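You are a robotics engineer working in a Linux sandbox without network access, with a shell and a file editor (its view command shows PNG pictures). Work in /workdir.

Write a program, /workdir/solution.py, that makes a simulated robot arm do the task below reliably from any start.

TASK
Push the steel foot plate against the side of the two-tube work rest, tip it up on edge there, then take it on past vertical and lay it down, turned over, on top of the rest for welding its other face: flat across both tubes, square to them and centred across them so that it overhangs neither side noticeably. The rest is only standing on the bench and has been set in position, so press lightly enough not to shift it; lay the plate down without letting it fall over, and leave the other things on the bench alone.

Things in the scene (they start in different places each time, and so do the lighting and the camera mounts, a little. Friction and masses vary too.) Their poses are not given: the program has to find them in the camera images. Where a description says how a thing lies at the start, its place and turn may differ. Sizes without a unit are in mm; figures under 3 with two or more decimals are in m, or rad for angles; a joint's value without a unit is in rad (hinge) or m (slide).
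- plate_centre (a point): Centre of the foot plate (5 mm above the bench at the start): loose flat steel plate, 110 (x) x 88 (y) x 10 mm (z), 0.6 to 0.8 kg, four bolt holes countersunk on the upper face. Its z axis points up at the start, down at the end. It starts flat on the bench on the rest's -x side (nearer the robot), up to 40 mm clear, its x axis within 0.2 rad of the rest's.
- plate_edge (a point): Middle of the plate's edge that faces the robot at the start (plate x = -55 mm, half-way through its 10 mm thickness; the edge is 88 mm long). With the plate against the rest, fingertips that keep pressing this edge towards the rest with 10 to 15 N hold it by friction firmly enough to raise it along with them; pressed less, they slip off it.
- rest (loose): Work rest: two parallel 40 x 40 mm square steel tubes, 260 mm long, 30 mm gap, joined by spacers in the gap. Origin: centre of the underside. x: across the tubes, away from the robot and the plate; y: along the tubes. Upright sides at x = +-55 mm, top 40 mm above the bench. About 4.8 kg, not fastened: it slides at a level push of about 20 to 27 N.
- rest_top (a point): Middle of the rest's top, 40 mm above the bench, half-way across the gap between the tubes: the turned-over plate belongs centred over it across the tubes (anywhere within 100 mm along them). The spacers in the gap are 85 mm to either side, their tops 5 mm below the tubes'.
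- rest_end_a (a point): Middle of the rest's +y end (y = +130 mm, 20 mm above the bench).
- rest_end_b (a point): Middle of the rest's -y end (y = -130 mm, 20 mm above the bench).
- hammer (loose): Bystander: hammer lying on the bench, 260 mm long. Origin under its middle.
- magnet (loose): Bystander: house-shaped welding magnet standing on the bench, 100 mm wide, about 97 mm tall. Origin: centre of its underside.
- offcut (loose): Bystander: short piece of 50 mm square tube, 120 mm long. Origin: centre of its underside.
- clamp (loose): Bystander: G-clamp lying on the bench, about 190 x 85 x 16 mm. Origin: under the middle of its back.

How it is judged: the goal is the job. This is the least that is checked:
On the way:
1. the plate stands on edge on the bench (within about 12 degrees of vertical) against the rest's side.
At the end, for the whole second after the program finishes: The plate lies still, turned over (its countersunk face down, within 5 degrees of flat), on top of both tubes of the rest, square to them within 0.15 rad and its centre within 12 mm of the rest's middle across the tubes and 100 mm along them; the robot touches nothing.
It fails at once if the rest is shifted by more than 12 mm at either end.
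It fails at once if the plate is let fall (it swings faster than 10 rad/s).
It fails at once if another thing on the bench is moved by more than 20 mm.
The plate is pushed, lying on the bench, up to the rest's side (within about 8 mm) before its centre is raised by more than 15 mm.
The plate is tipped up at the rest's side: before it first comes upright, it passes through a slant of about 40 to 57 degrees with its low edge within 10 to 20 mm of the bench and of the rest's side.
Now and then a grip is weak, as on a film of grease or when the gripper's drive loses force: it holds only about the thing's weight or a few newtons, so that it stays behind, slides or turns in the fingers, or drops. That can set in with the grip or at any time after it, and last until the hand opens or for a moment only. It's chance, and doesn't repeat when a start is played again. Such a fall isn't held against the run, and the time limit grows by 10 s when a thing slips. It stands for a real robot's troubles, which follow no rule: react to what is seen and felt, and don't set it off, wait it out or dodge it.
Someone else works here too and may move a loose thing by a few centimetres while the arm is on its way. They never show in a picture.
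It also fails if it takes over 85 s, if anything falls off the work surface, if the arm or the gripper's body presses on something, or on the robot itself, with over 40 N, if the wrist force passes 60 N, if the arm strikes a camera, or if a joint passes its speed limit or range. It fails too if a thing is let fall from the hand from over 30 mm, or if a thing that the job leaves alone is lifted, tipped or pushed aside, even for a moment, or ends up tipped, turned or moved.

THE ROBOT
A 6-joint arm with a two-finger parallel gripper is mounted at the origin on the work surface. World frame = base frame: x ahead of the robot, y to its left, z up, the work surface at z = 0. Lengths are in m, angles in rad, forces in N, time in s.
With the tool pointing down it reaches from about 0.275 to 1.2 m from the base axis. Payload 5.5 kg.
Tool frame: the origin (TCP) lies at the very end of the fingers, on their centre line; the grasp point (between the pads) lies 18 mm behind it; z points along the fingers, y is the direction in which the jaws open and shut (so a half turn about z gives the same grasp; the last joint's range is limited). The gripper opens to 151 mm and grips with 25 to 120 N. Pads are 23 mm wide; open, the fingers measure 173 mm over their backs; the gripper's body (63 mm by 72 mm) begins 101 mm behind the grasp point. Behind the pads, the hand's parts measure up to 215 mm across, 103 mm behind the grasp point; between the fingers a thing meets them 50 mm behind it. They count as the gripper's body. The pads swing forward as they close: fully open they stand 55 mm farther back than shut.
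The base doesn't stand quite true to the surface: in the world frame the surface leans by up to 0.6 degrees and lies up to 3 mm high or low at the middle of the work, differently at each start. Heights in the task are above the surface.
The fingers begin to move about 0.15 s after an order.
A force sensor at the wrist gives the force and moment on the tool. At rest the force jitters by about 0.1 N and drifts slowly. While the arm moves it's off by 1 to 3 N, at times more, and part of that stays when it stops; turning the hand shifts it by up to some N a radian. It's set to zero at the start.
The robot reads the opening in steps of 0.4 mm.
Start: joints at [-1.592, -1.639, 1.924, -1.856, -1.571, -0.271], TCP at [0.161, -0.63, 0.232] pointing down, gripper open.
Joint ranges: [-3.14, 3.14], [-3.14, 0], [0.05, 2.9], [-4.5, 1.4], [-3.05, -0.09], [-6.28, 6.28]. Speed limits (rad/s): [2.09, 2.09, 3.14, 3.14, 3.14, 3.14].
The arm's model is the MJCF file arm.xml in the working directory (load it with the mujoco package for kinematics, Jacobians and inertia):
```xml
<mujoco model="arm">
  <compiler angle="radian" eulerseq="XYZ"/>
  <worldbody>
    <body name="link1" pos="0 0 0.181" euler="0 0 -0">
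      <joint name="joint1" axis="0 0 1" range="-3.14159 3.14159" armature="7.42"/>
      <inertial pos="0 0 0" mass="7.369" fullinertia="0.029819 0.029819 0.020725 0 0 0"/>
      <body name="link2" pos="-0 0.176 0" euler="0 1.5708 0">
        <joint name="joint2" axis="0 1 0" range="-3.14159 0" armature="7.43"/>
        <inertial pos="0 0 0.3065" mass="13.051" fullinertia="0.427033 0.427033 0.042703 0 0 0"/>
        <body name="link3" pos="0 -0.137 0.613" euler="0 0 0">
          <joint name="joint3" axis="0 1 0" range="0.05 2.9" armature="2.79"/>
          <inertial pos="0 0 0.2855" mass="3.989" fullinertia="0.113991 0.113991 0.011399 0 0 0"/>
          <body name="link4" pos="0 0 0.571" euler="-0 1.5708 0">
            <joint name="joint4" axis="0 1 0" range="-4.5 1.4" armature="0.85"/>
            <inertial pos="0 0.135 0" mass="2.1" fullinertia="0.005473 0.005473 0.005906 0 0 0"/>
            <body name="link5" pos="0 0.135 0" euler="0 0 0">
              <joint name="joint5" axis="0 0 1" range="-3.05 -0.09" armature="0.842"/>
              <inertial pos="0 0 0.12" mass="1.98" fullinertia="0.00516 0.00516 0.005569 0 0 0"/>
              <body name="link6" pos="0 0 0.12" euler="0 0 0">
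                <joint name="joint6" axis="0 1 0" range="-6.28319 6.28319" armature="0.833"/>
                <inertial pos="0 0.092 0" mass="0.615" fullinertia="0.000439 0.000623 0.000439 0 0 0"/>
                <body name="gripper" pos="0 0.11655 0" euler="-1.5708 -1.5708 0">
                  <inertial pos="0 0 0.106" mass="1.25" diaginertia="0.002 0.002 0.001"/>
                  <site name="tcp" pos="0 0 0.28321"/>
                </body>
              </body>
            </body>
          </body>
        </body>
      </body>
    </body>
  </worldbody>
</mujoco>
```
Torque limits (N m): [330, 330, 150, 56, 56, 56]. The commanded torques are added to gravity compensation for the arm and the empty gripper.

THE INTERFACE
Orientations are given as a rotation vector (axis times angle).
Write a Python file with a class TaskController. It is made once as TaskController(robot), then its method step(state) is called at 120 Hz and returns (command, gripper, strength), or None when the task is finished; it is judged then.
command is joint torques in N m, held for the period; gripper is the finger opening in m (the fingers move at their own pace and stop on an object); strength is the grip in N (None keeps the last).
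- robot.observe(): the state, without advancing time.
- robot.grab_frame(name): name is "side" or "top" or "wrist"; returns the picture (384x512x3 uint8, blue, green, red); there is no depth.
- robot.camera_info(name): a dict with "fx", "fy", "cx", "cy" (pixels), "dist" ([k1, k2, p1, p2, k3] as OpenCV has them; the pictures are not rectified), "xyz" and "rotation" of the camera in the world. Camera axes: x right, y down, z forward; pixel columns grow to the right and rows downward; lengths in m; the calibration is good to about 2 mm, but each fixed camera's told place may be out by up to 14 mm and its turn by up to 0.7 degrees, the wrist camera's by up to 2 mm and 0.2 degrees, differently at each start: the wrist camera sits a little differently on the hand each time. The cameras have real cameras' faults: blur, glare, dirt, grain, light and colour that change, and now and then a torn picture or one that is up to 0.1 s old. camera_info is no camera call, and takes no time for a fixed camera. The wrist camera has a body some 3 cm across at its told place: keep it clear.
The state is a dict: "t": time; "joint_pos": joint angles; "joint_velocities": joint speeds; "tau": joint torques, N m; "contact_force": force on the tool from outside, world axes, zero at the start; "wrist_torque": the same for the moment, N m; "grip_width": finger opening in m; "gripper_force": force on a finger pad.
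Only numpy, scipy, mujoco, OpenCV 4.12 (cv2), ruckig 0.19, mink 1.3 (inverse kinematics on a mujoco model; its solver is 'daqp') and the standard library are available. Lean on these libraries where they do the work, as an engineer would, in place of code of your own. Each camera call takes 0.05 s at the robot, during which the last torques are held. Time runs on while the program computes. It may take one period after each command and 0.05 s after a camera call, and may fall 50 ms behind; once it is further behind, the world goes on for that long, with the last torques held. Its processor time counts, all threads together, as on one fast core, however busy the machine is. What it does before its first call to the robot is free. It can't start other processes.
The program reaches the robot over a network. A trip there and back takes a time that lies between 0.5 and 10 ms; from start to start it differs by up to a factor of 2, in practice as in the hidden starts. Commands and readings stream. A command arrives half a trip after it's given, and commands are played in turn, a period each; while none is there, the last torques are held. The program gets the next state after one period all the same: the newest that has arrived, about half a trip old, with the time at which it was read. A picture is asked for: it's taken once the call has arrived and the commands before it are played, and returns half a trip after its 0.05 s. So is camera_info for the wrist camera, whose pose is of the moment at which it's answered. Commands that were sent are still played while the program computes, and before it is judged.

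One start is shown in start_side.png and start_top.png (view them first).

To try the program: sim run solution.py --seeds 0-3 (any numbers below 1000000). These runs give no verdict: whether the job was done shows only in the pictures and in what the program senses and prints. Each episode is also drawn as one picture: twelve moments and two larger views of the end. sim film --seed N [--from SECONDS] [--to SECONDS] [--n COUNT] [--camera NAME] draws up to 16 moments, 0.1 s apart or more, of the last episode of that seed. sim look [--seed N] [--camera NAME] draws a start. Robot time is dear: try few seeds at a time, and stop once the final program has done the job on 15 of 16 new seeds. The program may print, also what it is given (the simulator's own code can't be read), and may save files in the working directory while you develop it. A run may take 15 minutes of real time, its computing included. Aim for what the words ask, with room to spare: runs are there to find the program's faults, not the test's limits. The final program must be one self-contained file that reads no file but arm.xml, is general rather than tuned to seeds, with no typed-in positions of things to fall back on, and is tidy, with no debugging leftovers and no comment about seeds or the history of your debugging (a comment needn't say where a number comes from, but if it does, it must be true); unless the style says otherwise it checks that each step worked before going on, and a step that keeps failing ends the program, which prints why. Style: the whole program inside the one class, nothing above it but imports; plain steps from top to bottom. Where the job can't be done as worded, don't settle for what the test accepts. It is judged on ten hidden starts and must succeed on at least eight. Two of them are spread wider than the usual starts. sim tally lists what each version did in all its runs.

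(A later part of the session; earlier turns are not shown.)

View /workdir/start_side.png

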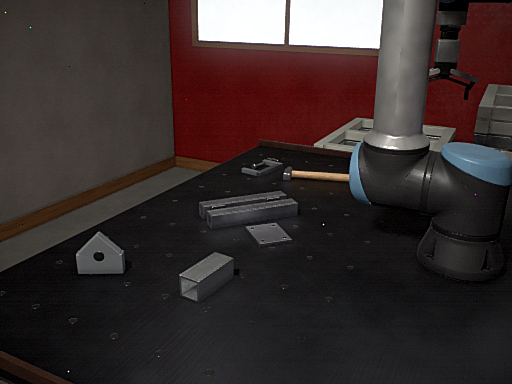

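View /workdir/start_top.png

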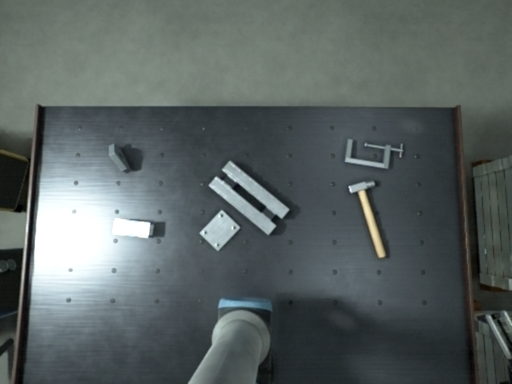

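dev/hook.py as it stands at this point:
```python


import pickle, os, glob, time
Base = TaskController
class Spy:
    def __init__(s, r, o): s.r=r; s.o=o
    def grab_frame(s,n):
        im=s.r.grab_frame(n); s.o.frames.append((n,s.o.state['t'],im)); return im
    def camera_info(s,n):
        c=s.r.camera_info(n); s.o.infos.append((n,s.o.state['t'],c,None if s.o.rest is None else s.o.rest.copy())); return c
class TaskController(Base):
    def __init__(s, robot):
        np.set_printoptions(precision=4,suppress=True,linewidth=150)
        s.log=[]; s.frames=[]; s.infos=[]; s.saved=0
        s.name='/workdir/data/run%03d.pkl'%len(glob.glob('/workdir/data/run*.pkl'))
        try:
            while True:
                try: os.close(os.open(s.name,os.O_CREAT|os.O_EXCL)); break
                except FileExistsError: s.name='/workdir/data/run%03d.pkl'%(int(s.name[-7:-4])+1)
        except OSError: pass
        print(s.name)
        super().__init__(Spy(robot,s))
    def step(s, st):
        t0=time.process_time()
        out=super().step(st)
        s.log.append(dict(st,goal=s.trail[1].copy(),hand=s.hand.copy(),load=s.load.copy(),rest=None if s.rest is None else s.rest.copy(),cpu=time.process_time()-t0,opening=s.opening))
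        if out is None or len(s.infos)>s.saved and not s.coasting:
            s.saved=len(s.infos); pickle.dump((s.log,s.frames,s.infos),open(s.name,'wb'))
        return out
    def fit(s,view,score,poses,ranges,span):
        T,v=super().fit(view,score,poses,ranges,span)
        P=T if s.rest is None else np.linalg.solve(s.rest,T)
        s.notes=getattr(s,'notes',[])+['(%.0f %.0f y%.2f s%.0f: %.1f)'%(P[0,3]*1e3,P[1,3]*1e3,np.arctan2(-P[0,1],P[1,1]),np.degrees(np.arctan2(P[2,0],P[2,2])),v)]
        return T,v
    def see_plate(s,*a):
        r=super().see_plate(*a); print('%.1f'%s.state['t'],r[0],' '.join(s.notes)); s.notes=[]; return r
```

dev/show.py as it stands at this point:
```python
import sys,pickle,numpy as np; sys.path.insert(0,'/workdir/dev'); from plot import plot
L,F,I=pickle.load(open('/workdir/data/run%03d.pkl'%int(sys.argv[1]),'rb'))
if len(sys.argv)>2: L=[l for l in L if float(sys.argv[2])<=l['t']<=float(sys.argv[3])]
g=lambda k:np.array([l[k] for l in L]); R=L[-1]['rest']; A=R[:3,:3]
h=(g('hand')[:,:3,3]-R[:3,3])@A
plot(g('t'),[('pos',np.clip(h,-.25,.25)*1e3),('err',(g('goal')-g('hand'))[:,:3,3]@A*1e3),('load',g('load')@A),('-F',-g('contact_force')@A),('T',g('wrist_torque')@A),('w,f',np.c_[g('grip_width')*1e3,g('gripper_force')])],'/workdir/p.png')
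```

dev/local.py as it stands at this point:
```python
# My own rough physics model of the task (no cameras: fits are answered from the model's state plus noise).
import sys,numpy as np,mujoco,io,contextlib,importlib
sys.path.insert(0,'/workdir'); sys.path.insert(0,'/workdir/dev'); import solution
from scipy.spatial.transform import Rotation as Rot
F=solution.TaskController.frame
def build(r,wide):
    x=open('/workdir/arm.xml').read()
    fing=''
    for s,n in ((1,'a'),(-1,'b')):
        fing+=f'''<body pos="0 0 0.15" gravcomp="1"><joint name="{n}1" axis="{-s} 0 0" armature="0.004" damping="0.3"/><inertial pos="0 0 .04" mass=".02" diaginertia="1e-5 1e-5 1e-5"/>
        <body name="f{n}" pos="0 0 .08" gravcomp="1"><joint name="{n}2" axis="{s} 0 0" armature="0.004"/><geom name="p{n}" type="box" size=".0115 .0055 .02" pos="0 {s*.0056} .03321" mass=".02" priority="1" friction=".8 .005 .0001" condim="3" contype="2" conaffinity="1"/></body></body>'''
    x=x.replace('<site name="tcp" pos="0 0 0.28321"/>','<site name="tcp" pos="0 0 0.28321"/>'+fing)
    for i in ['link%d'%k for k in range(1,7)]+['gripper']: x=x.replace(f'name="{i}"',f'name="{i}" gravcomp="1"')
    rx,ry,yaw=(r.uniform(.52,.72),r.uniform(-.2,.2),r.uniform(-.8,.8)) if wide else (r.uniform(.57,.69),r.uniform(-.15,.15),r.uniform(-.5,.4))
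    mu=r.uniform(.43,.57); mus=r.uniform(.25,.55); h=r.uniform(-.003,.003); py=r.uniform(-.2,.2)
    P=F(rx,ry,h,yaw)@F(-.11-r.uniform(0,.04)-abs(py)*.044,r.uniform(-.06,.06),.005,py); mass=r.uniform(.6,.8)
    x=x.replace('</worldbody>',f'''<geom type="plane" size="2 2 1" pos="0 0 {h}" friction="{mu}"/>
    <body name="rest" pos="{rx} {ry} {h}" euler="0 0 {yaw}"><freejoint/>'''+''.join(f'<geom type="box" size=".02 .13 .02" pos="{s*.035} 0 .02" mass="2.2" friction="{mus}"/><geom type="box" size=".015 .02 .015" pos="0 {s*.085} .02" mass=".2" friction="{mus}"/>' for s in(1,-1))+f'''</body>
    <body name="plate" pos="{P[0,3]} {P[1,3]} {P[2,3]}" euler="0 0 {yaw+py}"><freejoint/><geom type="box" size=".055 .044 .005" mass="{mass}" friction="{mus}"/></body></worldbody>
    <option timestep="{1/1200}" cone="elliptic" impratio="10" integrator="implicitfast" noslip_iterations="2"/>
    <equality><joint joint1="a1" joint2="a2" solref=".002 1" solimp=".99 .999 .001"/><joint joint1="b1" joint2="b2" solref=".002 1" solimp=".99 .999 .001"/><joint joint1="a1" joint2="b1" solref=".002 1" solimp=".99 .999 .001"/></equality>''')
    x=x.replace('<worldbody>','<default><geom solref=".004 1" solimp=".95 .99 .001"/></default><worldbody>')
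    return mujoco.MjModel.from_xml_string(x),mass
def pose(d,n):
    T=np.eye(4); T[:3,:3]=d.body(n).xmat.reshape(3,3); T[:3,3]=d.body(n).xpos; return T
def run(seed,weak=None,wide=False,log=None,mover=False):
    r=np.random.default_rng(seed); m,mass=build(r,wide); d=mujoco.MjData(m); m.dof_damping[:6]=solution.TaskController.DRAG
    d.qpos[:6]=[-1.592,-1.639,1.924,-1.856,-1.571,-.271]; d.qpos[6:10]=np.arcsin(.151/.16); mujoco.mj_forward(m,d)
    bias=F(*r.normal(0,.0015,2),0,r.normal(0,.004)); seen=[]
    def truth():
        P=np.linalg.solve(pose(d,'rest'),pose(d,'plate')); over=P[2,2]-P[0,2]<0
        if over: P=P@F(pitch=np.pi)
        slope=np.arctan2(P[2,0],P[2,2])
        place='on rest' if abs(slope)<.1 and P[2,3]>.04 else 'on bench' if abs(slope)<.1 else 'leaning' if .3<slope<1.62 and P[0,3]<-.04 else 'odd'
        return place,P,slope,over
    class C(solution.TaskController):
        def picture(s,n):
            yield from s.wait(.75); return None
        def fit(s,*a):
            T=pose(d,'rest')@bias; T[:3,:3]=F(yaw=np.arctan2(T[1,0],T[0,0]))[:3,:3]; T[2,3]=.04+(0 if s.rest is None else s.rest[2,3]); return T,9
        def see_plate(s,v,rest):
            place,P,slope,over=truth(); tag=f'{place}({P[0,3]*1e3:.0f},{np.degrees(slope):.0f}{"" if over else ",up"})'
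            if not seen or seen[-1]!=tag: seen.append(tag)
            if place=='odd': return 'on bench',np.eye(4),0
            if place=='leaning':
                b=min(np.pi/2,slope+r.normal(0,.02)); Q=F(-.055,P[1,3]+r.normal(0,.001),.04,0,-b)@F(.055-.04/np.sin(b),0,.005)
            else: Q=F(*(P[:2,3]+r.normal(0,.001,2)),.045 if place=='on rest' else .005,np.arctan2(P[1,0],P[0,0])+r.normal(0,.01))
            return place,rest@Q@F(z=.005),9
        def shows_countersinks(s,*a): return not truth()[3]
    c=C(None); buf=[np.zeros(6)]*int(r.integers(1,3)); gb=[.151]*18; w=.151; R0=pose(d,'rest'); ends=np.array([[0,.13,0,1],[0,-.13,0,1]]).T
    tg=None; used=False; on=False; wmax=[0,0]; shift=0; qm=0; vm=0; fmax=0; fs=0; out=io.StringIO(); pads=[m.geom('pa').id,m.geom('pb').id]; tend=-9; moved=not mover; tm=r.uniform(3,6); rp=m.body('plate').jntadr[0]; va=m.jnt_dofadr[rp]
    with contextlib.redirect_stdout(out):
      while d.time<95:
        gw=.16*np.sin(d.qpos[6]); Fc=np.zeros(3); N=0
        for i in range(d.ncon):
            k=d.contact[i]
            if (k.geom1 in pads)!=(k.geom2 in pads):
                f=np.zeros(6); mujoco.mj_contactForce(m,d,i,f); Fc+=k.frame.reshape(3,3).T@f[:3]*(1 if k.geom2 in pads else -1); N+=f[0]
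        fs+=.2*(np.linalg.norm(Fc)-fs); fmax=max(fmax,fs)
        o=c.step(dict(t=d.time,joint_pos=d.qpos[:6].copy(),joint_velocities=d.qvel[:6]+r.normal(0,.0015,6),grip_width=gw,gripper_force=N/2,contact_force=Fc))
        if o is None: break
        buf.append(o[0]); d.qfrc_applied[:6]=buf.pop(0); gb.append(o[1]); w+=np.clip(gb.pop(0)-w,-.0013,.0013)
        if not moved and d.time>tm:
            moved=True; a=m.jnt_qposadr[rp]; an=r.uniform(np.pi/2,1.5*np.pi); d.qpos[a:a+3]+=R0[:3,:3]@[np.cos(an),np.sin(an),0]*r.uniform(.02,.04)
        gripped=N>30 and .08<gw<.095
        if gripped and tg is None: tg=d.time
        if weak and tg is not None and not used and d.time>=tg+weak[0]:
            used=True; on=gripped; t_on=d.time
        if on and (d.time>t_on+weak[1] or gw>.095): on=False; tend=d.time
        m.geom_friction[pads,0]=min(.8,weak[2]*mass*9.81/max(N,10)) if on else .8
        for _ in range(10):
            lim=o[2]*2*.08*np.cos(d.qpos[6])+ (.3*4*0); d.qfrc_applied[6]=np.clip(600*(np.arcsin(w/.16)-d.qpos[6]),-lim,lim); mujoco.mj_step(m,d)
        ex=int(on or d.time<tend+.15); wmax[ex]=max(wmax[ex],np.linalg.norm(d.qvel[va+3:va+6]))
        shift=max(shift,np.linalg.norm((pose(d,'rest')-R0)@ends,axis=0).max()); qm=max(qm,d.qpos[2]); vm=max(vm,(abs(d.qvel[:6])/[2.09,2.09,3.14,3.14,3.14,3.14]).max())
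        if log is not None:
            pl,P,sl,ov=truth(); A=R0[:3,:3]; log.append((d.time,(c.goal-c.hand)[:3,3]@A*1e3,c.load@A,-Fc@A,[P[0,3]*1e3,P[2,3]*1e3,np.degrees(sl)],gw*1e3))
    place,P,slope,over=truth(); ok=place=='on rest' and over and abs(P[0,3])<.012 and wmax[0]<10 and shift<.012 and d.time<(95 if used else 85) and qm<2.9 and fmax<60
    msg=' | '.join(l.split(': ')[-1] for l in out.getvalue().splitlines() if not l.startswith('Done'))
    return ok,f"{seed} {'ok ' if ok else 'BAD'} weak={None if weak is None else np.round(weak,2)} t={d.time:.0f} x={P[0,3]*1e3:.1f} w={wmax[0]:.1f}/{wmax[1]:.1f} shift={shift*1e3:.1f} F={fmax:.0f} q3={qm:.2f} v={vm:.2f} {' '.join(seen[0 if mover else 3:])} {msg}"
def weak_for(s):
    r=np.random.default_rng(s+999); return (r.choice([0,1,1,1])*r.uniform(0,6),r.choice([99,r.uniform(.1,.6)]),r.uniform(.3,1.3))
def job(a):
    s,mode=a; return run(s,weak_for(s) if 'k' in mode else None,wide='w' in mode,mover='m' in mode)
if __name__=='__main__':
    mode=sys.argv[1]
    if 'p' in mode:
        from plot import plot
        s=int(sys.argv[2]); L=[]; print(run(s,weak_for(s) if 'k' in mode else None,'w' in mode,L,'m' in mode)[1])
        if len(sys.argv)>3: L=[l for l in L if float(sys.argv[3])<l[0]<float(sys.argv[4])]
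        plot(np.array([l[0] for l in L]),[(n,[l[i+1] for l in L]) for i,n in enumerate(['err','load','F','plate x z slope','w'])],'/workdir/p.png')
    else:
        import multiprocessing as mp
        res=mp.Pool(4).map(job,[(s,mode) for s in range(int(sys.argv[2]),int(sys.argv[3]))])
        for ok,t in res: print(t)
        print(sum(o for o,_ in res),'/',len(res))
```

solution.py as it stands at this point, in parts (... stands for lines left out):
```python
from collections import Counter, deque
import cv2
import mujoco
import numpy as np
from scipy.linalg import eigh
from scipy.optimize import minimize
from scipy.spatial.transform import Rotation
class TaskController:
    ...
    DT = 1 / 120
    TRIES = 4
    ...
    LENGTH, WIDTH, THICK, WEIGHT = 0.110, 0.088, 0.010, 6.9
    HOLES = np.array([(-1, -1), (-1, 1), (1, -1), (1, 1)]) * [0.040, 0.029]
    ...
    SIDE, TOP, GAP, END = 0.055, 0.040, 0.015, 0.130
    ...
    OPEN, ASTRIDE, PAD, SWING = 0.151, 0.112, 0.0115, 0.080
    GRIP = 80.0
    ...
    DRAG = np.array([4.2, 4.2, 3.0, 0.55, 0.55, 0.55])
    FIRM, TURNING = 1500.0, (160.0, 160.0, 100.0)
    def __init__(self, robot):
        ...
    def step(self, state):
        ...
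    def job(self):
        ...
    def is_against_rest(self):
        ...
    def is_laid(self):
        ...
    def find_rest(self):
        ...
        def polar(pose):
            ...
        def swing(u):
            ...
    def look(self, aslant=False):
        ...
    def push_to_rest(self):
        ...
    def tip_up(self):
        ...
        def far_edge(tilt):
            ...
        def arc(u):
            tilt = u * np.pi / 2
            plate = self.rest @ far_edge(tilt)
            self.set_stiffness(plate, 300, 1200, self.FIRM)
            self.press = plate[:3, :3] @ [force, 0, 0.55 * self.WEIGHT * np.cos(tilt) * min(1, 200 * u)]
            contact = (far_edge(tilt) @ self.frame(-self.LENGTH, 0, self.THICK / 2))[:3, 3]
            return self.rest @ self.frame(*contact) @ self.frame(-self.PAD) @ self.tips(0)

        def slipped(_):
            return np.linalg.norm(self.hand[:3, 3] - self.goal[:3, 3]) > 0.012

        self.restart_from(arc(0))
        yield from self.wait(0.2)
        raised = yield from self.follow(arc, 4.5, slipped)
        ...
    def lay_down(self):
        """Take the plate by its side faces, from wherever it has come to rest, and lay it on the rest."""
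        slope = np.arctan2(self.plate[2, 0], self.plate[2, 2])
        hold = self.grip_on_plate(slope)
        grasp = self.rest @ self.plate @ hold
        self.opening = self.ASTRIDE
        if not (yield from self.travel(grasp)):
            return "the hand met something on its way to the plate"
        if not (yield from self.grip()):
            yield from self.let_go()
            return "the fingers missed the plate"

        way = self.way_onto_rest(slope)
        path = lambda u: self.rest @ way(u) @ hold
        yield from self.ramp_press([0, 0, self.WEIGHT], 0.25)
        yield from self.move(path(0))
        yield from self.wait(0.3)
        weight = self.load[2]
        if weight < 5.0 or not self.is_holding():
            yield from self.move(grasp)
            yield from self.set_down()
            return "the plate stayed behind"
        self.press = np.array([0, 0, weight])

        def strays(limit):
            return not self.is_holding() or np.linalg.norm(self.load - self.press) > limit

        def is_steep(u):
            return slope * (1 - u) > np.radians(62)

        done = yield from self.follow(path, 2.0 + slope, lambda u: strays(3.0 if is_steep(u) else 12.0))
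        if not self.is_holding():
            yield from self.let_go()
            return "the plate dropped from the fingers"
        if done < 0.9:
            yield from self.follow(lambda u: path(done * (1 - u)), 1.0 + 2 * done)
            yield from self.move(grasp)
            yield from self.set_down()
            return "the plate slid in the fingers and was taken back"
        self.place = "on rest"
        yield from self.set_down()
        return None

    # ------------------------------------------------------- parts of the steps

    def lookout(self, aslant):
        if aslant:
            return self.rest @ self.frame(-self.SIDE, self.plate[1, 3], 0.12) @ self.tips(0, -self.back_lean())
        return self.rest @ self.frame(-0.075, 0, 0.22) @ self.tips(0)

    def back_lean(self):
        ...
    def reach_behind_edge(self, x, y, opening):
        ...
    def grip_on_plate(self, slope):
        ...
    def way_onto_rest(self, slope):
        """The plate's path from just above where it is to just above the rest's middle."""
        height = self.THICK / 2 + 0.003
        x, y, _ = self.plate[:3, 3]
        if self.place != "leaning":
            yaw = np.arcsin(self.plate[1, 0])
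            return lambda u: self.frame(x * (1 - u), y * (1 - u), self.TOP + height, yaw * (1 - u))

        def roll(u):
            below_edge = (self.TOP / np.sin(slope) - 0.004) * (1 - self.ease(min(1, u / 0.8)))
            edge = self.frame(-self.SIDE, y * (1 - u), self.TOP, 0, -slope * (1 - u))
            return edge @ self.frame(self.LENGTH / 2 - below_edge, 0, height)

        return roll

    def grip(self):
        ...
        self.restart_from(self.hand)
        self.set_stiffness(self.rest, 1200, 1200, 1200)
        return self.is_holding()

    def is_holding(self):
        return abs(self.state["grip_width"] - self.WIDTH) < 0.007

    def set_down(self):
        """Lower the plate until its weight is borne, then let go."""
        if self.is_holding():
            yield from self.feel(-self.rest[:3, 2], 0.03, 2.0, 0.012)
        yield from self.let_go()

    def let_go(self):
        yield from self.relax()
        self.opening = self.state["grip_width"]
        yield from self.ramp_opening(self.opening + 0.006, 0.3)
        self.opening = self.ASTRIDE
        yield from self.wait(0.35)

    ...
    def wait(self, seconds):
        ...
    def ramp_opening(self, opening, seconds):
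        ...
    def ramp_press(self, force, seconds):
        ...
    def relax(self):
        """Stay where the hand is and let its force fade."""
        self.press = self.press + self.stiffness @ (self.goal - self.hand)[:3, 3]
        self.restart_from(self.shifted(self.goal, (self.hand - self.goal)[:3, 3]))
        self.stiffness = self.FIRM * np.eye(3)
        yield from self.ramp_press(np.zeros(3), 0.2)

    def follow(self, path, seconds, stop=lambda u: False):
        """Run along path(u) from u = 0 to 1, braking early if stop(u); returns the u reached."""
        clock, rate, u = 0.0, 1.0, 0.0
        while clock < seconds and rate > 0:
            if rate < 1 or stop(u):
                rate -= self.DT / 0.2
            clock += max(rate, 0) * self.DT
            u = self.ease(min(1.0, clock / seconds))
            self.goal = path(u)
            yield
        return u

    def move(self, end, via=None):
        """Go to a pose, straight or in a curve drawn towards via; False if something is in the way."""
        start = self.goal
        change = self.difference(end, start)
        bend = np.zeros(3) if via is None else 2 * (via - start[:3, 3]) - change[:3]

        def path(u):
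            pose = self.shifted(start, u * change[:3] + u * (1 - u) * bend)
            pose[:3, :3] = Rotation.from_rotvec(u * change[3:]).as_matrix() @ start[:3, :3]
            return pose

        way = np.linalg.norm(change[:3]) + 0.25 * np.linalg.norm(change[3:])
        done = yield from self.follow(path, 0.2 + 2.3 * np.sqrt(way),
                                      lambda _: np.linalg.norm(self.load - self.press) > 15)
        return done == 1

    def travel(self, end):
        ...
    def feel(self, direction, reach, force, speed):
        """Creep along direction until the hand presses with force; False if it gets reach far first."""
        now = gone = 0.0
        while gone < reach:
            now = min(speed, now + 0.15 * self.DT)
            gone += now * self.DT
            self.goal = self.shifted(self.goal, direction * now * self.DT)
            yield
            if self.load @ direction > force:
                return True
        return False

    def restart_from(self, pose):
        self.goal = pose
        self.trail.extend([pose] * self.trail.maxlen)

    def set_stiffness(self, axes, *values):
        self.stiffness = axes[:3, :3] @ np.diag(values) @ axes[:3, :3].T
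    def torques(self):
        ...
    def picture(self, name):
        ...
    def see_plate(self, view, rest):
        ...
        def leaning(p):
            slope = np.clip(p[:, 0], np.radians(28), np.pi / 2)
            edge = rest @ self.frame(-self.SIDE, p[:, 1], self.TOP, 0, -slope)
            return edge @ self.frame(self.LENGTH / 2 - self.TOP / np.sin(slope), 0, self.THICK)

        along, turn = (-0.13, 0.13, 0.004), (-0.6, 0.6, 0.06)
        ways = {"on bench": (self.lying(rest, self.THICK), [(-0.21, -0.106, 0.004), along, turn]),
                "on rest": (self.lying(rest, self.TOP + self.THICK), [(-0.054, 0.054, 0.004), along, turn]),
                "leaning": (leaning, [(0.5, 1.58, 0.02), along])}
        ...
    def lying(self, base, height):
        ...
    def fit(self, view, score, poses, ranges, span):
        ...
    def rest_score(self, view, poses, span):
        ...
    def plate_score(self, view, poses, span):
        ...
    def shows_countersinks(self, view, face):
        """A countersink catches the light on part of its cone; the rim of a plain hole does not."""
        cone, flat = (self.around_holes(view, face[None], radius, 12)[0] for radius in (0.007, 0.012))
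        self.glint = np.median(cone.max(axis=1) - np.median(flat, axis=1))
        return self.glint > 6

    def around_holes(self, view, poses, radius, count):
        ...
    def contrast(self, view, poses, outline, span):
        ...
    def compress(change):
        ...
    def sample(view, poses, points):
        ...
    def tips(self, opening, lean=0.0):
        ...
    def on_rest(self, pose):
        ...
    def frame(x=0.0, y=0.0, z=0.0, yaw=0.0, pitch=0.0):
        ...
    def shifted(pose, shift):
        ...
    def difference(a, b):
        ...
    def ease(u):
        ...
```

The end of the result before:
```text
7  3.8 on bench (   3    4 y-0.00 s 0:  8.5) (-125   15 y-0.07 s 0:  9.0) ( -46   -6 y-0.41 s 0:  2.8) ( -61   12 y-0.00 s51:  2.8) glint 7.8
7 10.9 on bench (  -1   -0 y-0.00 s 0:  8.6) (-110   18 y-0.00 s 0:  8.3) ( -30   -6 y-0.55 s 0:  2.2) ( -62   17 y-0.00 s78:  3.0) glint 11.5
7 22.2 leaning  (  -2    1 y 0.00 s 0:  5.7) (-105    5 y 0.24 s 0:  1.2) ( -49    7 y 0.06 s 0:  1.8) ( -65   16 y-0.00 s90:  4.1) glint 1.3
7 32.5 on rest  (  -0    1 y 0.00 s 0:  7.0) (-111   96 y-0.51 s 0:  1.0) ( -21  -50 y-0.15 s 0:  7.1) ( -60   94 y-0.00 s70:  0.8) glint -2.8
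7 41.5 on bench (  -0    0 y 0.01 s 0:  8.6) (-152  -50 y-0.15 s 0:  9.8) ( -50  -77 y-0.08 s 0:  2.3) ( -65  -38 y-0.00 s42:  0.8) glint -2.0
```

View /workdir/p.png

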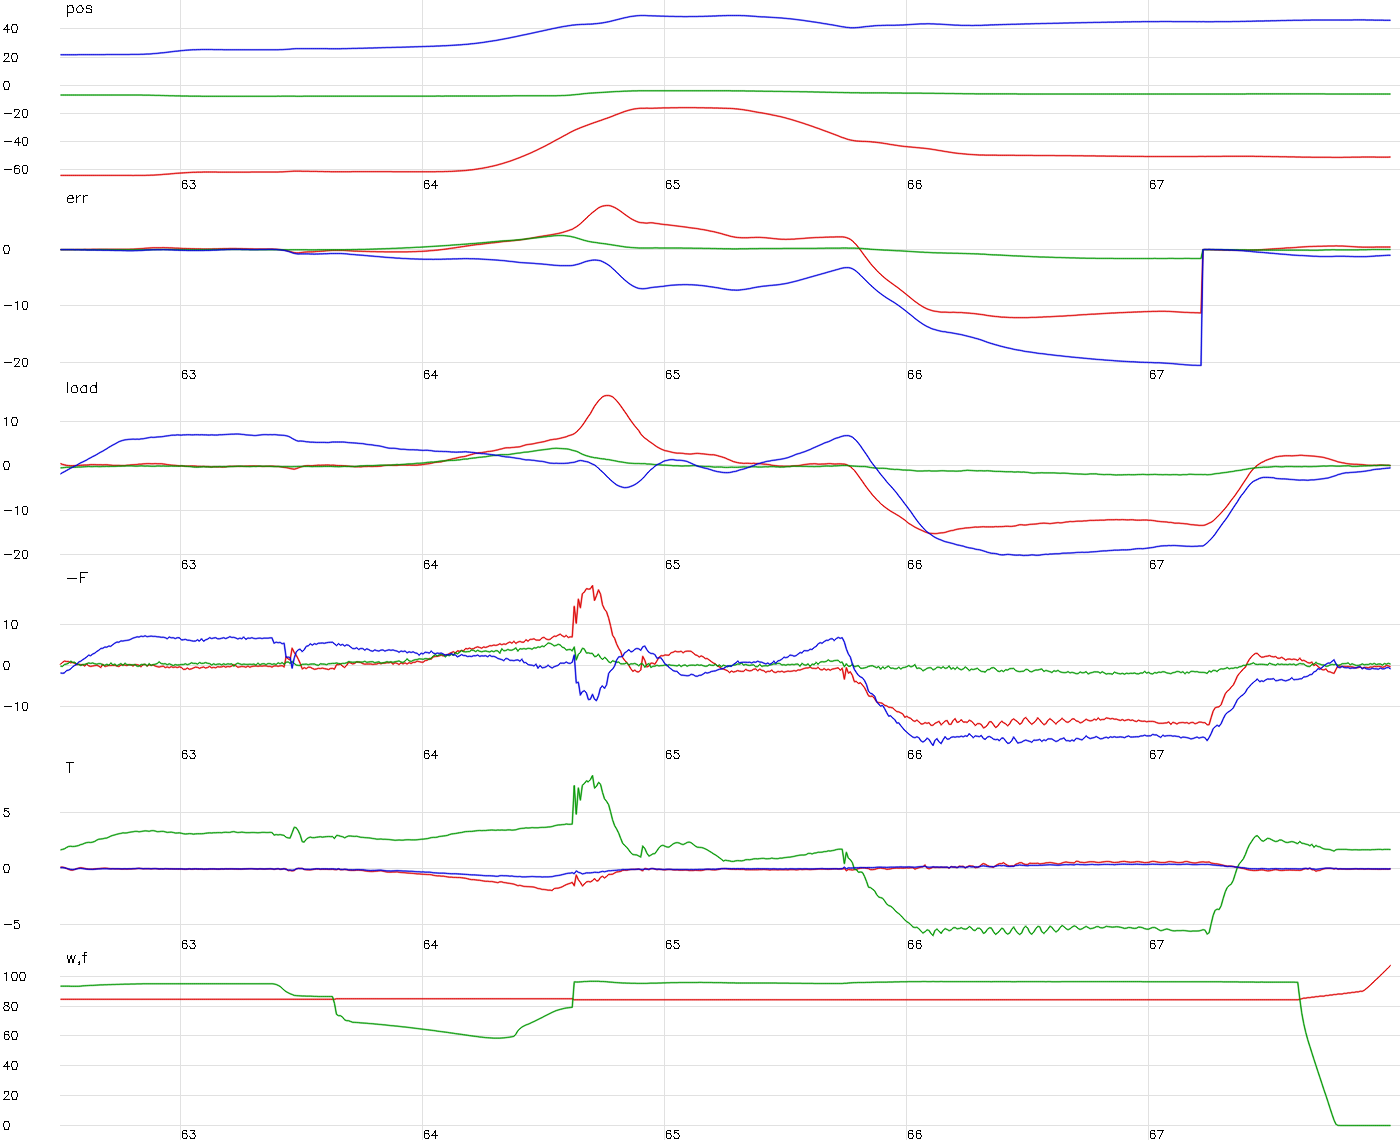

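```bash
cd /workdir; python - <<'E'
s=open('solution.py').read()
def rep(a,b):
    global s
    assert s.count(a)==1,a; s=s.replace(a,b)
a=s.index("        way = self.way_onto_rest(slope)"); b=s.index("    # ------------------------------------------------------- parts")
s=s[:a]+'''        # Lift it a little and weigh it.
        way = self.way_onto_rest(slope)
        yield from self.ramp_press([0, 0, self.WEIGHT], 0.25)
        yield from self.move(self.rest @ way(0) @ hold)
        yield from self.wait(0.3)
        weight = self.load[2]
        if weight < 5.0 or not self.is_holding():
            yield from self.set_down()
            return "the plate stayed behind"

        def carry(start, end, seconds, limit):
            done = yield from self.follow(lambda u: self.rest @ way(start + u * (end - start)) @ hold, seconds,
                                          lambda: self.strain() > limit or not self.is_holding())
            return start + done * (end - start)

        # Carry it just clear of the rest, so that a slip is caught by the rest and felt at once.
        self.press = np.array([0, 0, weight])
        reached = yield from carry(0, 1, 2.0 + slope, 3.0)
        trouble = "the plate slipped in the fingers" if reached < 1 else None
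        if trouble and self.is_holding():
            # Go on if its centre is over the rest already, else go back; gently either way.
            end = 1 if way(reached)[0, 3] > 0.007 - self.SIDE else 0
            self.press = 0.7 * self.press
            self.set_stiffness(self.rest, 700, 700, 700)
            reached = yield from carry(reached, end, 1.0 + 3.0 * abs(end - reached), 10.0)
        if reached > 0.9:
            self.place = "on rest"
            yield from self.set_down(self.rest @ self.frame(z=self.TOP + self.THICK / 2) @ hold)
        else:
            yield from self.set_down()
        return trouble

'''+s[b:]
a=s.index("    def set_down"); b=s.index("    def let_go")
s=s[:a]+'''    def set_down(self, flat=None):
        """Lower the plate until its weight is borne, then let go.

        flat is the hand's pose with the plate lying flat. If the plate lands well above that,
        it has turned in the fingers, and is pressed flat so that it does not fall.
        """
        down = -self.rest[:3, 2]
        if self.is_holding():
            yield from self.feel(down, 0.07, 2.0, 0.012)
        if self.is_holding() and flat is not None and self.hand[2, 3] > flat[2, 3] + 0.005:
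            yield from self.feel(down, self.hand[2, 3] - flat[2, 3] - 0.002, 20.0, 0.02)
        yield from self.let_go()

'''+s[b:]
rep("""            return lambda u: self.frame(x * (1 - u), y * (1 - u), self.TOP + height, yaw * (1 - u))
""","""            extra = 0.012 if self.place == "on bench" else 0.0
            return lambda u: self.frame(x * (1 - u), y * (1 - u), self.TOP + height + extra * (1 - u), yaw * (1 - u))
""")
rep("""        now = gone = 0.0
        while gone < reach:
            now = min(speed, now + 0.15 * self.DT)
            gone += now * self.DT
""","""        start, now = self.hand[:3, 3], 0.0
        while (self.hand[:3, 3] - start) @ direction < reach:
            now = min(speed, now + 0.15 * self.DT)
""")
rep("stop=lambda u: False","stop=lambda: False"); rep("stop(u):\n","stop():\n"); rep("if stop(u); returns","if stop(); returns")
rep("def slipped(_):","def slipped():")
rep("""0.2 + 2.3 * np.sqrt(way),
                                      lambda _: np.linalg.norm(self.load - self.press) > 15)""","0.2 + 2.3 * np.sqrt(way), lambda: self.strain() > 15)")
rep("    def restart_from",'''    def strain(self):
        """How far the hand's force is from what is expected."""
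        return np.linalg.norm(self.load - self.press)

    def restart_from''')
rep("self.glint > 6","self.glint > 5")
rep("np.radians(28), np.pi / 2)","np.radians(25), np.pi / 2)"); rep("(0.5, 1.58, 0.02)","(0.44, 1.58, 0.02)")
open('solution.py','w').write(s)
E
python - <<'E'
s=open('/workdir/dev/hook.py').read()
s=s.replace("        if out is None or len","        if not hasattr(s,'f'): s.f=open(s.name.replace('run','log'),'wb')\n        pickle.dump(s.log.pop(),s.f); s.f.flush()\n        if out is None or len")
open('/workdir/dev/hook.py','w').write(s)
s=open('/workdir/dev/show.py').read()
s=s.replace("if len(sys.argv)>2:","""if not L:
    f=open('/workdir/data/log%03d.pkl'%int(sys.argv[1]),'rb')
    try:
        while True: L.append(pickle.load(f))
    except EOFError: pass
if len(sys.argv)>2:""")
open('/workdir/dev/show.py','w').write(s)
s=open('/workdir/dev/local.py').read()
s=s.replace("r.choice([0,1,1,1])*r.uniform(0,6),r.choice([99,r.uniform(.1,.6)]),r.uniform(.3,1.3)","r.choice([0,1,1,1,1,1,1])*r.uniform(.5,4.5),r.choice([99,r.uniform(.1,.6),r.uniform(.6,1.6)]),r.uniform(.2,1.2)")
s=s.replace("if not seen or seen[-1]!=tag: seen.append(tag)","seen.append(tag)")
open('/workdir/dev/local.py','w').write(s)
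E
export OMP_NUM_THREADS=1 OPENBLAS_NUM_THREADS=1; python dev/vis.py 2 3 4 5 6 7| grep "on bench" | cut -c1-170; python dev/local.py k 200 360 > /tmp/k.txt; grep -v "on rest([-0-9,]*) $" /tmp/k.txt | sed 's/ q3=[^ ]* v=[^ ]*//; s/the plate //g'
```

```text
2  3.6 on bench ( -14   -3 y-0.00 s 0:  8.4) (-133   22 y-0.16 s 0:  8.4) ( -49   88 y 0.54 s 0:  1.4) ( -62   94 y-0.00 s48:  0.9) glint 35.8
2 11.7 on bench (   0    0 y-0.00 s 0:  8.1) (-110   25 y 0.01 s 0:  6.7) ( -43   79 y 0.06 s 0:  1.7) ( -62   23 y-0.00 s77:  2.4) glint 36.9
3  3.9 on bench (   9   -0 y 0.01 s 0:  8.8) (-134  -12 y-0.13 s 0:  9.0) ( -50   84 y-0.09 s 0:  2.1) ( -77   67 y-0.00 s33:  0.8) glint 10.8
3 11.6 on bench (  -1    0 y-0.00 s 0:  8.9) (-110   -7 y-0.01 s 0:  8.0) ( -50   78 y-0.04 s 0:  2.2) ( -62   -7 y-0.00 s79:  2.8) glint 16.7
4  3.8 on bench (  -7    6 y 0.00 s 0:  8.6) (-145   -7 y-0.13 s 0:  9.4) ( -50   83 y-0.07 s 0:  1.9) ( -62    6 y-0.00 s48:  0.6) glint 25.4
4 12.9 on bench (   1    0 y-0.00 s 0:  8.2) (-110   -2 y 0.00 s 0:  7.7) ( -50   82 y-0.07 s 0:  2.1) ( -61   -2 y-0.00 s74:  2.8) glint 33.6
5  4.0 on bench (  -2    1 y 0.01 s 0:  8.4) (-146  -13 y-0.18 s 0:  7.7) ( -46   86 y-0.19 s 0:  2.0) ( -73    2 y-0.00 s35:  0.7) glint 49.8
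5 12.9 on bench (   0   -0 y-0.00 s 0:  8.2) (-109   -7 y 0.01 s 0:  5.0) ( -46   86 y-0.18 s 0:  1.9) ( -95   13 y-0.00 s25:  0.5) glint 46.2
5 14.8 on bench (  -2   -0 y-0.00 s 0:  6.4) (-132    7 y 0.43 s 0:  2.7) ( -54  -26 y-0.06 s 0:  2.0) ( -69  -21 y-0.00 s38:  1.0) glint 21.6
5 16.7 on bench (   2    0 y 0.00 s 0:  8.2) (-109   -7 y 0.01 s 0:  5.0) ( -47   86 y-0.17 s 0:  1.9) ( -62   -7 y-0.00 s79:  1.2) glint 50.0
5 18.6 on bench (  -2   -0 y-0.00 s 0:  6.4) (-131    7 y 0.43 s 0:  2.7) ( -54  -25 y-0.08 s 0:  2.0) ( -66  -82 y-0.00 s41:  1.1) glint 21.6
5 20.6 on bench (   2    0 y 0.00 s 0:  8.2) (-109   -7 y 0.01 s 0:  5.0) ( -47   85 y-0.17 s 0:  2.0) ( -62   -7 y-0.00 s79:  1.2) glint 49.5
6  4.0 on bench (  -2    1 y 0.01 s 0:  8.4) (-146  -14 y-0.18 s 0:  7.7) ( -46   85 y-0.18 s 0:  1.9) ( -73    3 y-0.00 s35:  0.7) glint 49.4
6 13.0 on bench (  -0   -0 y 0.00 s 0:  8.2) (-109   -7 y-0.00 s 0:  5.0) ( -46   85 y-0.18 s 0:  2.0) ( -95   13 y-0.00 s25:  0.6) glint 47.4
7  3.8 on bench (   3    4 y-0.00 s 0:  8.5) (-125   15 y-0.07 s 0:  9.0) ( -46   -6 y-0.41 s 0:  2.8) ( -61   12 y-0.00 s51:  2.8) glint 7.8
7 10.9 on bench (  -1   -0 y-0.00 s 0:  8.6) (-110   18 y-0.00 s 0:  8.3) ( -30   -6 y-0.55 s 0:  2.2) ( -62   17 y-0.00 s78:  3.0) glint 11.5
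7 41.5 on bench (  -0    0 y 0.01 s 0:  8.6) (-152  -50 y-0.15 s 0:  9.8) ( -50  -77 y-0.08 s 0:  2.3) ( -65  -38 y-0.00 s42:  0.8) glint -2.0
200 ok  weak=[2.12 1.6  0.75] t=43 x=-1.0 w=1.0/0.5 shift=0.9 F=33 leaning(-65,90) on rest(-1,0) slipped in the fingers.
201 ok  weak=[0.86 0.44 0.52] t=41 x=-0.9 w=1.4/0.4 shift=0.2 F=18 leaning(-61,90) on rest(-1,0) stayed behind.
204 ok  weak=[ 2.91 99.    0.74] t=42 x=0.4 w=0.8/11.2 shift=0.7 F=16 leaning(-90,26) on rest(0,-0) slipped in the fingers.
207 ok  weak=[ 4.04 99.    0.23] t=32 x=-2.1 w=1.0/7.5 shift=0.1 F=45 on rest(-2,0) slipped in the fingers.
208 ok  weak=[ 2.29 99.    0.23] t=45 x=-0.5 w=2.6/0.7 shift=0.1 F=17 leaning(-57,79) on rest(-0,0) slipped in the fingers.
210 ok  weak=[ 1.41 99.    0.36] t=42 x=-1.1 w=2.3/0.3 shift=0.0 F=16 leaning(-63,90) on rest(-1,0) slipped in the fingers.
211 ok  weak=[ 1.82 99.    0.33] t=43 x=-1.1 w=0.8/0.4 shift=0.1 F=17 leaning(-64,90) on rest(-1,0) slipped in the fingers.
215 ok  weak=[3.77 0.76 0.85] t=44 x=0.8 w=1.0/5.8 shift=0.1 F=20 on rest(-6,0) on rest(-6,0) on rest(1,-0) slipped in the fingers.
216 ok  weak=[ 2.06 99.    0.35] t=43 x=-0.5 w=0.9/0.8 shift=0.1 F=17 leaning(-64,89) on rest(-0,0) slipped in the fingers.
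218 ok  weak=[2.86 0.2  0.76] t=44 x=-1.7 w=0.7/3.8 shift=0.2 F=20 on rest(-26,0) on rest(-2,0) slipped in the fingers.
219 ok  weak=[1.76 0.39 0.62] t=49 x=-0.5 w=0.8/0.2 shift=0.2 F=37 leaning(-60,90) leaning(-63,90) on rest(-1,0) slipped in the fingers.
220 ok  weak=[2.27 0.36 0.56] t=43 x=0.1 w=1.0/0.6 shift=0.1 F=28 leaning(-62,90) on rest(0,-0) slipped in the fingers.
221 ok  weak=[4.04 0.17 0.54] t=34 x=-2.0 w=0.8/5.7 shift=0.1 F=28 on rest(-2,0) slipped in the fingers.
222 ok  weak=[1.84 1.59 0.45] t=42 x=-0.3 w=1.9/0.4 shift=0.1 F=20 leaning(-63,90) on rest(-0,0) slipped in the fingers.
223 ok  weak=[ 2.57 99.    0.35] t=43 x=-5.0 w=1.6/4.6 shift=0.2 F=17 leaning(-85,28) on rest(-5,0) slipped in the fingers.
225 ok  weak=[4.23 0.55 0.37] t=36 x=-1.1 w=0.9/5.3 shift=0.1 F=20 on rest(-1,0) slipped in the fingers.
226 ok  weak=[3.48 0.22 0.75] t=42 x=0.2 w=1.1/10.6 shift=0.1 F=17 on rest(-12,0) on rest(-12,0) on rest(0,-0) slipped in the fingers.
228 ok  weak=[2.64 0.25 0.35] t=43 x=-1.0 w=6.4/2.8 shift=0.1 F=17 leaning(-84,28) on rest(-1,0) slipped in the fingers.
230 ok  weak=[ 3.8 99.   0.4] t=44 x=-0.2 w=0.9/9.3 shift=0.1 F=18 on rest(-6,0) on rest(-6,0) on rest(-0,0) slipped in the fingers.
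231 BAD weak=[ 2.82 99.    0.52] t=46 x=-79.3 w=1.6/10.1 shift=0.1 F=16 leaning(-77,26) leaning(-78,26) leaning(-79,26) leaning(-79,26) slipped in the fingers. | the fingers missed the plate. | the fingers missed the plate. | the fingers missed the plate. | lay_down did not work in 4 tries.
232 ok  weak=[0.88 1.29 0.21] t=41 x=-0.4 w=0.9/0.4 shift=0.1 F=16 leaning(-60,90) on rest(-0,0) stayed behind.
233 ok  weak=[1.44 1.52 0.64] t=43 x=-0.7 w=1.2/0.3 shift=0.2 F=22 leaning(-62,90) on rest(-1,0) slipped in the fingers.
235 ok  weak=[2.02 0.86 0.52] t=43 x=-0.2 w=1.7/0.4 shift=0.0 F=17 leaning(-64,90) on rest(-0,0) slipped in the fingers.
237 ok  weak=[4.38 0.24 0.83] t=43 x=-2.2 w=0.8/2.1 shift=0.1 F=26 leaning(-60,90) on rest(-2,0) slipped in the fingers.
238 ok  weak=[3.14 0.22 0.6 ] t=42 x=1.0 w=1.5/14.6 shift=0.1 F=17 on rest(-31,0) on rest(-31,0) on rest(1,-0) slipped in the fingers.
239 ok  weak=[0.59 1.17 0.42] t=39 x=-0.2 w=0.9/0.2 shift=0.2 F=17 leaning(-60,90) on rest(-0,0) stayed behind.
241 ok  weak=[ 4.33 99.    0.66] t=36 x=-0.7 w=0.8/3.5 shift=0.1 F=30 on rest(-1,0) slipped in the fingers.
242 ok  weak=[3.38 0.95 0.81] t=44 x=1.3 w=1.3/11.3 shift=0.2 F=17 on rest(-16,0) on rest(-16,0) on rest(1,-0) slipped in the fingers.
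243 ok  weak=[ 1.33 99.    0.36] t=41 x=-0.7 w=0.8/0.5 shift=0.1 F=15 leaning(-63,90) on rest(-1,0) stayed behind.
244 ok  weak=[ 2.83 99.    0.65] t=40 x=-0.5 w=0.7/9.7 shift=0.0 F=25 leaning(-83,28) on rest(-0,0) slipped in the fingers.
246 ok  weak=[4.43 1.55 0.5 ] t=38 x=-0.1 w=0.8/3.5 shift=0.1 F=20 on rest(-0,0) slipped in the fingers.
247 ok  weak=[2.73 0.47 0.72] t=45 x=0.1 w=1.3/3.0 shift=0.1 F=23 on rest(-41,0) on rest(0,-0) slipped in the fingers.
249 ok  weak=[ 2.94 99.    0.8 ] t=49 x=-1.1 w=0.8/13.6 shift=0.0 F=20 leaning(-60,90) on rest(-41,0) on rest(-41,0) on rest(-1,0) slipped in the fingers.
250 ok  weak=[ 1.72 99.    0.26] t=43 x=-1.0 w=0.8/0.2 shift=0.3 F=15 leaning(-63,90) on rest(-1,0) slipped in the fingers.
251 ok  weak=[4.37 1.27 0.79] t=37 x=-3.2 w=0.8/2.2 shift=0.0 F=20 on rest(-3,0) slipped in the fingers.
252 ok  weak=[ 3.15 99.    0.84] t=43 x=0.3 w=1.3/11.7 shift=0.3 F=16 on rest(-25,0) on rest(-25,0) on rest(0,-0) slipped in the fingers.
253 ok  weak=[ 1.9 99.   0.9] t=44 x=-1.5 w=0.7/1.0 shift=0.1 F=24 on rest(-30,0) on rest(-2,0) slipped in the fingers.
255 ok  weak=[ 2.28 99.    0.48] t=43 x=-0.9 w=1.5/1.5 shift=0.1 F=17 leaning(-57,77) on rest(-1,0) slipped in the fingers.
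256 ok  weak=[ 2.4  99.    0.89] t=46 x=-0.5 w=0.7/1.1 shift=0.1 F=17 on rest(-33,0) on rest(-0,0) slipped in the fingers.
257 ok  weak=[ 0.99 99.    0.83] t=42 x=-1.0 w=1.2/0.4 shift=0.1 F=17 leaning(-62,90) on rest(-1,0) stayed behind.
260 ok  weak=[ 3.66 99.    0.2 ] t=44 x=-0.7 w=1.1/10.8 shift=0.2 F=22 on rest(-8,0) on rest(-8,0) on rest(-1,0) slipped in the fingers.
261 ok  weak=[3.59 0.33 0.82] t=44 x=-0.9 w=0.8/8.8 shift=0.2 F=17 on rest(-8,0) on rest(-8,0) on rest(-1,0) slipped in the fingers.
262 ok  weak=[ 1.79 99.    0.24] t=44 x=-0.3 w=1.3/0.5 shift=0.1 F=17 leaning(-63,90) on rest(-0,0) slipped in the fingers.
263 ok  weak=[1.09 1.49 0.83] t=41 x=-0.4 w=0.8/0.6 shift=0.1 F=16 leaning(-63,90) on rest(-0,0) stayed behind.
264 ok  weak=[2.4  0.43 0.64] t=44 x=-0.5 w=1.3/0.5 shift=0.3 F=18 leaning(-61,90) on rest(-0,0) slipped in the fingers.
265 ok  weak=[1.2  1.48 0.63] t=41 x=-0.1 w=0.8/0.5 shift=0.1 F=24 leaning(-63,90) on rest(-0,0) stayed behind.
267 ok  weak=[1.61 0.79 0.68] t=43 x=-0.4 w=1.6/0.3 shift=0.2 F=37 leaning(-60,90) on rest(-0,0) slipped in the fingers.
268 ok  weak=[ 3.59 99.    0.78] t=42 x=-0.3 w=1.4/8.9 shift=0.1 F=18 on rest(-8,0) on rest(-8,0) on rest(-0,0) slipped in the fingers.
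269 ok  weak=[3.11 0.85 0.41] t=44 x=0.0 w=0.8/15.5 shift=0.1 F=15 on rest(-40,0) on rest(-40,0) on rest(0,-0) slipped in the fingers.
270 ok  weak=[4.15 0.22 0.49] t=36 x=-1.2 w=0.8/5.2 shift=0.2 F=39 on rest(-1,0) slipped in the fingers.
271 ok  weak=[3.83 1.57 0.6 ] t=44 x=0.4 w=0.8/7.6 shift=0.1 F=15 on rest(-5,0) on rest(-5,0) on rest(0,-0) slipped in the fingers.
272 ok  weak=[2.74 0.68 0.74] t=46 x=-0.5 w=0.7/2.3 shift=0.1 F=20 on rest(-37,0) on rest(-0,0) slipped in the fingers.
273 ok  weak=[4.41 0.55 0.35] t=37 x=-0.4 w=1.2/4.1 shift=0.1 F=20 on rest(-0,0) slipped in the fingers.
274 ok  weak=[3.34 0.64 0.95] t=45 x=-0.8 w=1.1/9.3 shift=0.1 F=17 on rest(-16,0) on rest(-16,0) on rest(-1,0) slipped in the fingers.
275 ok  weak=[2.49 0.37 0.46] t=43 x=-1.7 w=1.6/0.8 shift=0.5 F=17 leaning(-66,90) on rest(-2,0) slipped in the fingers.
277 ok  weak=[ 1.11 99.    0.51] t=40 x=-2.8 w=0.8/0.6 shift=0.1 F=22 leaning(-63,90) on rest(-3,0) stayed behind.
278 ok  weak=[ 3.58 99.    1.  ] t=37 x=-2.6 w=0.8/1.2 shift=0.1 F=16 on rest(-3,0) slipped in the fingers.
281 ok  weak=[3.45 1.25 0.52] t=43 x=0.4 w=1.0/12.2 shift=0.4 F=19 on rest(-14,0) on rest(-14,0) on rest(0,-0) slipped in the fingers.
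284 ok  weak=[3.43 0.12 0.83] t=44 x=-0.5 w=1.1/3.3 shift=0.1 F=20 on rest(-7,0) on rest(-0,0) slipped in the fingers.
285 ok  weak=[ 0.   99.    0.64] t=40 x=-0.2 w=2.4/0.5 shift=0.1 F=16 leaning(-61,90) on rest(-0,0) stayed behind.
286 ok  weak=[ 0.   99.    0.79] t=40 x=-0.3 w=0.8/0.6 shift=0.1 F=16 leaning(-60,90) on rest(-0,0) stayed behind.
287 ok  weak=[ 0.78 99.    0.71] t=41 x=-1.1 w=1.3/0.6 shift=0.2 F=16 leaning(-60,90) on rest(-1,0) stayed behind.
290 ok  weak=[ 4.04 99.    0.21] t=33 x=-2.5 w=1.0/6.8 shift=0.6 F=56 on rest(-3,0) slipped in the fingers.
292 ok  weak=[ 2.75 99.    0.85] t=44 x=3.1 w=0.7/10.8 shift=0.1 F=15 on rest(-38,0) on rest(-38,0) on rest(3,-0) slipped in the fingers.
293 ok  weak=[1.23 0.95 0.37] t=41 x=-0.3 w=1.3/0.5 shift=0.1 F=18 leaning(-63,90) on rest(-0,0) stayed behind.
294 ok  weak=[1.41 0.82 0.24] t=40 x=-0.6 w=0.8/0.3 shift=0.1 F=16 leaning(-63,90) on rest(-1,0) stayed behind.
295 ok  weak=[ 2.89 99.    0.44] t=41 x=3.0 w=0.8/7.2 shift=0.1 F=25 leaning(-101,23) on rest(3,-0) slipped in the fingers.
296 ok  weak=[ 0.   99.    0.98] t=45 x=0.9 w=0.9/1.1 shift=0.1 F=17 on rest(-23,0) on rest(1,-0) slipped in the fingers.
297 ok  weak=[ 2.54 99.    0.6 ] t=45 x=-0.7 w=0.8/9.4 shift=0.1 F=17 on bench(-112,0) on bench(-112,0) on rest(-1,0) slipped in the fingers.
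298 ok  weak=[2.98 0.31 0.93] t=43 x=0.9 w=0.8/15.8 shift=0.1 F=18 on rest(-36,0) on rest(-36,0) on rest(1,-0) slipped in the fingers.
302 ok  weak=[ 0.   99.    0.32] t=41 x=-0.8 w=0.8/0.2 shift=0.3 F=16 leaning(-61,90) on rest(-1,0) stayed behind.
303 ok  weak=[3.22 0.22 0.94] t=46 x=0.5 w=1.6/1.7 shift=0.1 F=20 on rest(-8,0) on rest(1,-0) slipped in the fingers.
306 ok  weak=[3.97 1.02 0.54] t=53 x=-3.5 w=0.8/6.0 shift=0.4 F=45 on bench(-114,0,up) on bench(-112,0,up) leaning(-60,90) on rest(-4,0) slipped in the fingers.
307 ok  weak=[ 1.42 99.    0.87] t=45 x=0.1 w=0.7/1.1 shift=0.1 F=32 on rest(-35,0) on rest(0,-0) slipped in the fingers.
308 ok  weak=[3.36 1.25 0.66] t=44 x=1.5 w=0.8/11.7 shift=0.1 F=16 on rest(-18,0) on rest(-18,0) on rest(1,-0) slipped in the fingers.
309 ok  weak=[0.55 1.08 0.54] t=39 x=-1.3 w=0.8/0.2 shift=0.1 F=23 leaning(-60,90) on rest(-1,0) stayed behind.
310 ok  weak=[ 3.89 99.    0.98] t=36 x=-3.4 w=0.8/1.7 shift=0.1 F=17 on rest(-3,0) slipped in the fingers.
311 ok  weak=[ 3.82 99.    0.31] t=43 x=0.8 w=0.8/9.5 shift=0.3 F=22 on rest(-6,0) on rest(-6,0) on rest(1,-0) slipped in the fingers.
312 ok  weak=[2.93 1.47 0.35] t=42 x=1.5 w=1.1/10.3 shift=0.4 F=16 leaning(-76,31) on rest(2,-0) slipped in the fingers.
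315 ok  weak=[ 0.   99.    0.93] t=46 x=-0.4 w=1.3/1.1 shift=0.1 F=22 on rest(-36,0) on rest(-0,0) slipped in the fingers.
316 ok  weak=[3.12 1.07 0.59] t=43 x=0.3 w=0.8/15.1 shift=0.1 F=16 on rest(-39,0) on rest(-39,0) on rest(0,-0) slipped in the fingers.
317 ok  weak=[3.02 0.11 0.8 ] t=45 x=-1.2 w=0.8/3.5 shift=0.4 F=28 on rest(-13,0) on rest(-1,0) slipped in the fingers.
319 ok  weak=[2.37 1.3  0.44] t=44 x=0.1 w=1.9/0.6 shift=0.1 F=16 leaning(-56,75) on rest(0,-0) slipped in the fingers.
320 ok  weak=[ 3.11 99.    0.21] t=44 x=-1.2 w=0.8/17.1 shift=0.1 F=17 on rest(-42,0) on rest(-42,0) on rest(-1,0) slipped in the fingers.
321 ok  weak=[ 3.12 99.    0.27] t=42 x=0.6 w=0.8/16.0 shift=0.1 F=17 on rest(-38,0) on rest(-38,0) on rest(1,-0) slipped in the fingers.
322 ok  weak=[4.32 0.63 0.82] t=37 x=-1.3 w=0.9/2.7 shift=0.1 F=20 on rest(-1,0) slipped in the fingers.
323 ok  weak=[3.69 0.58 0.41] t=44 x=-1.1 w=0.8/10.7 shift=0.2 F=19 on rest(-8,0) on rest(-8,0) on rest(-1,0) slipped in the fingers.
325 ok  weak=[ 0.   99.    0.62] t=40 x=-0.2 w=0.8/0.3 shift=0.0 F=20 leaning(-60,90) on rest(-0,0) stayed behind.
326 ok  weak=[1.84 0.95 0.57] t=42 x=-0.1 w=2.3/0.2 shift=0.1 F=16 leaning(-61,89) on rest(-0,0) slipped in the fingers.
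327 ok  weak=[4.15 0.47 0.97] t=37 x=-1.1 w=0.9/1.3 shift=0.1 F=20 on rest(-1,0) slipped in the fingers.
328 ok  weak=[ 3.26 99.    0.6 ] t=44 x=-0.1 w=0.9/13.4 shift=0.1 F=18 on rest(-22,0) on rest(-22,0) on rest(-0,0) slipped in the fingers.
329 ok  weak=[2.63 0.12 0.38] t=43 x=-0.8 w=6.6/1.7 shift=0.1 F=16 leaning(-97,24) on rest(-1,0) slipped in the fingers.
330 ok  weak=[ 2.96 99.    0.88] t=43 x=-2.2 w=1.0/14.5 shift=0.1 F=23 on rest(-38,0) on rest(-38,0) on rest(-2,0) slipped in the fingers.
333 ok  weak=[3.11 1.49 0.3 ] t=43 x=-1.6 w=1.5/16.0 shift=0.2 F=17 on rest(-36,0) on rest(-36,0) on rest(-2,0) slipped in the fingers.
334 ok  weak=[2.89 0.11 0.76] t=47 x=-1.6 w=0.9/3.2 shift=0.2 F=20 on rest(-12,0) on rest(-2,0) slipped in the fingers.
336 ok  weak=[1.02 0.5  0.61] t=39 x=-0.4 w=0.8/0.1 shift=0.1 F=19 leaning(-62,90) on rest(-0,0) stayed behind.
337 ok  weak=[ 2.29 99.    0.9 ] t=45 x=0.9 w=1.5/1.1 shift=0.1 F=16 on rest(-32,0) on rest(1,-0) slipped in the fingers.
340 ok  weak=[1.63 0.63 0.83] t=51 x=-0.3 w=0.9/0.5 shift=0.2 F=21 leaning(-60,90) on rest(-10,0) on rest(-0,0) slipped in the fingers.
342 ok  weak=[ 0.93 99.    0.26] t=40 x=-0.7 w=0.9/0.3 shift=0.2 F=16 leaning(-61,90) on rest(-1,0) stayed behind.
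344 ok  weak=[ 2.85 99.    0.99] t=43 x=-0.0 w=0.7/1.2 shift=0.1 F=28 on rest(-9,0) on rest(-0,0) slipped in the fingers.
345 ok  weak=[ 0.   99.    0.45] t=41 x=-0.4 w=0.8/0.4 shift=0.1 F=17 leaning(-60,90) on rest(-0,0) stayed behind.
346 ok  weak=[3.58 1.22 0.88] t=45 x=-0.3 w=0.8/7.8 shift=0.1 F=16 on rest(-8,0) on rest(-8,0) on rest(-0,0) slipped in the fingers.
347 ok  weak=[2.48 0.76 0.78] t=44 x=0.4 w=1.2/1.0 shift=0.1 F=20 on rest(-32,0) on rest(0,-0) slipped in the fingers.
348 ok  weak=[ 2.67 99.    0.26] t=42 x=2.1 w=1.5/10.8 shift=0.1 F=30 leaning(-71,34) on rest(2,-0) slipped in the fingers.
349 ok  weak=[1.99 1.04 0.75] t=44 x=-0.2 w=0.8/0.3 shift=0.2 F=16 leaning(-62,90) on rest(-0,0) slipped in the fingers.
350 ok  weak=[ 4.29 99.    0.67] t=34 x=-0.9 w=1.2/3.4 shift=0.1 F=17 on rest(-1,0) slipped in the fingers.
352 ok  weak=[3.36 0.39 0.79] t=44 x=0.2 w=1.5/10.3 shift=0.2 F=22 on rest(-15,0) on rest(-15,0) on rest(0,-0) slipped in the fingers.
356 ok  weak=[1.41 0.5  0.34] t=40 x=-0.1 w=0.8/0.3 shift=0.1 F=17 leaning(-63,90) on rest(-0,0) stayed behind.
359 ok  weak=[0.81 1.31 0.26] t=40 x=0.1 w=1.3/0.4 shift=0.1 F=29 leaning(-60,90) on rest(0,-0) stayed behind.
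159 / 160
```

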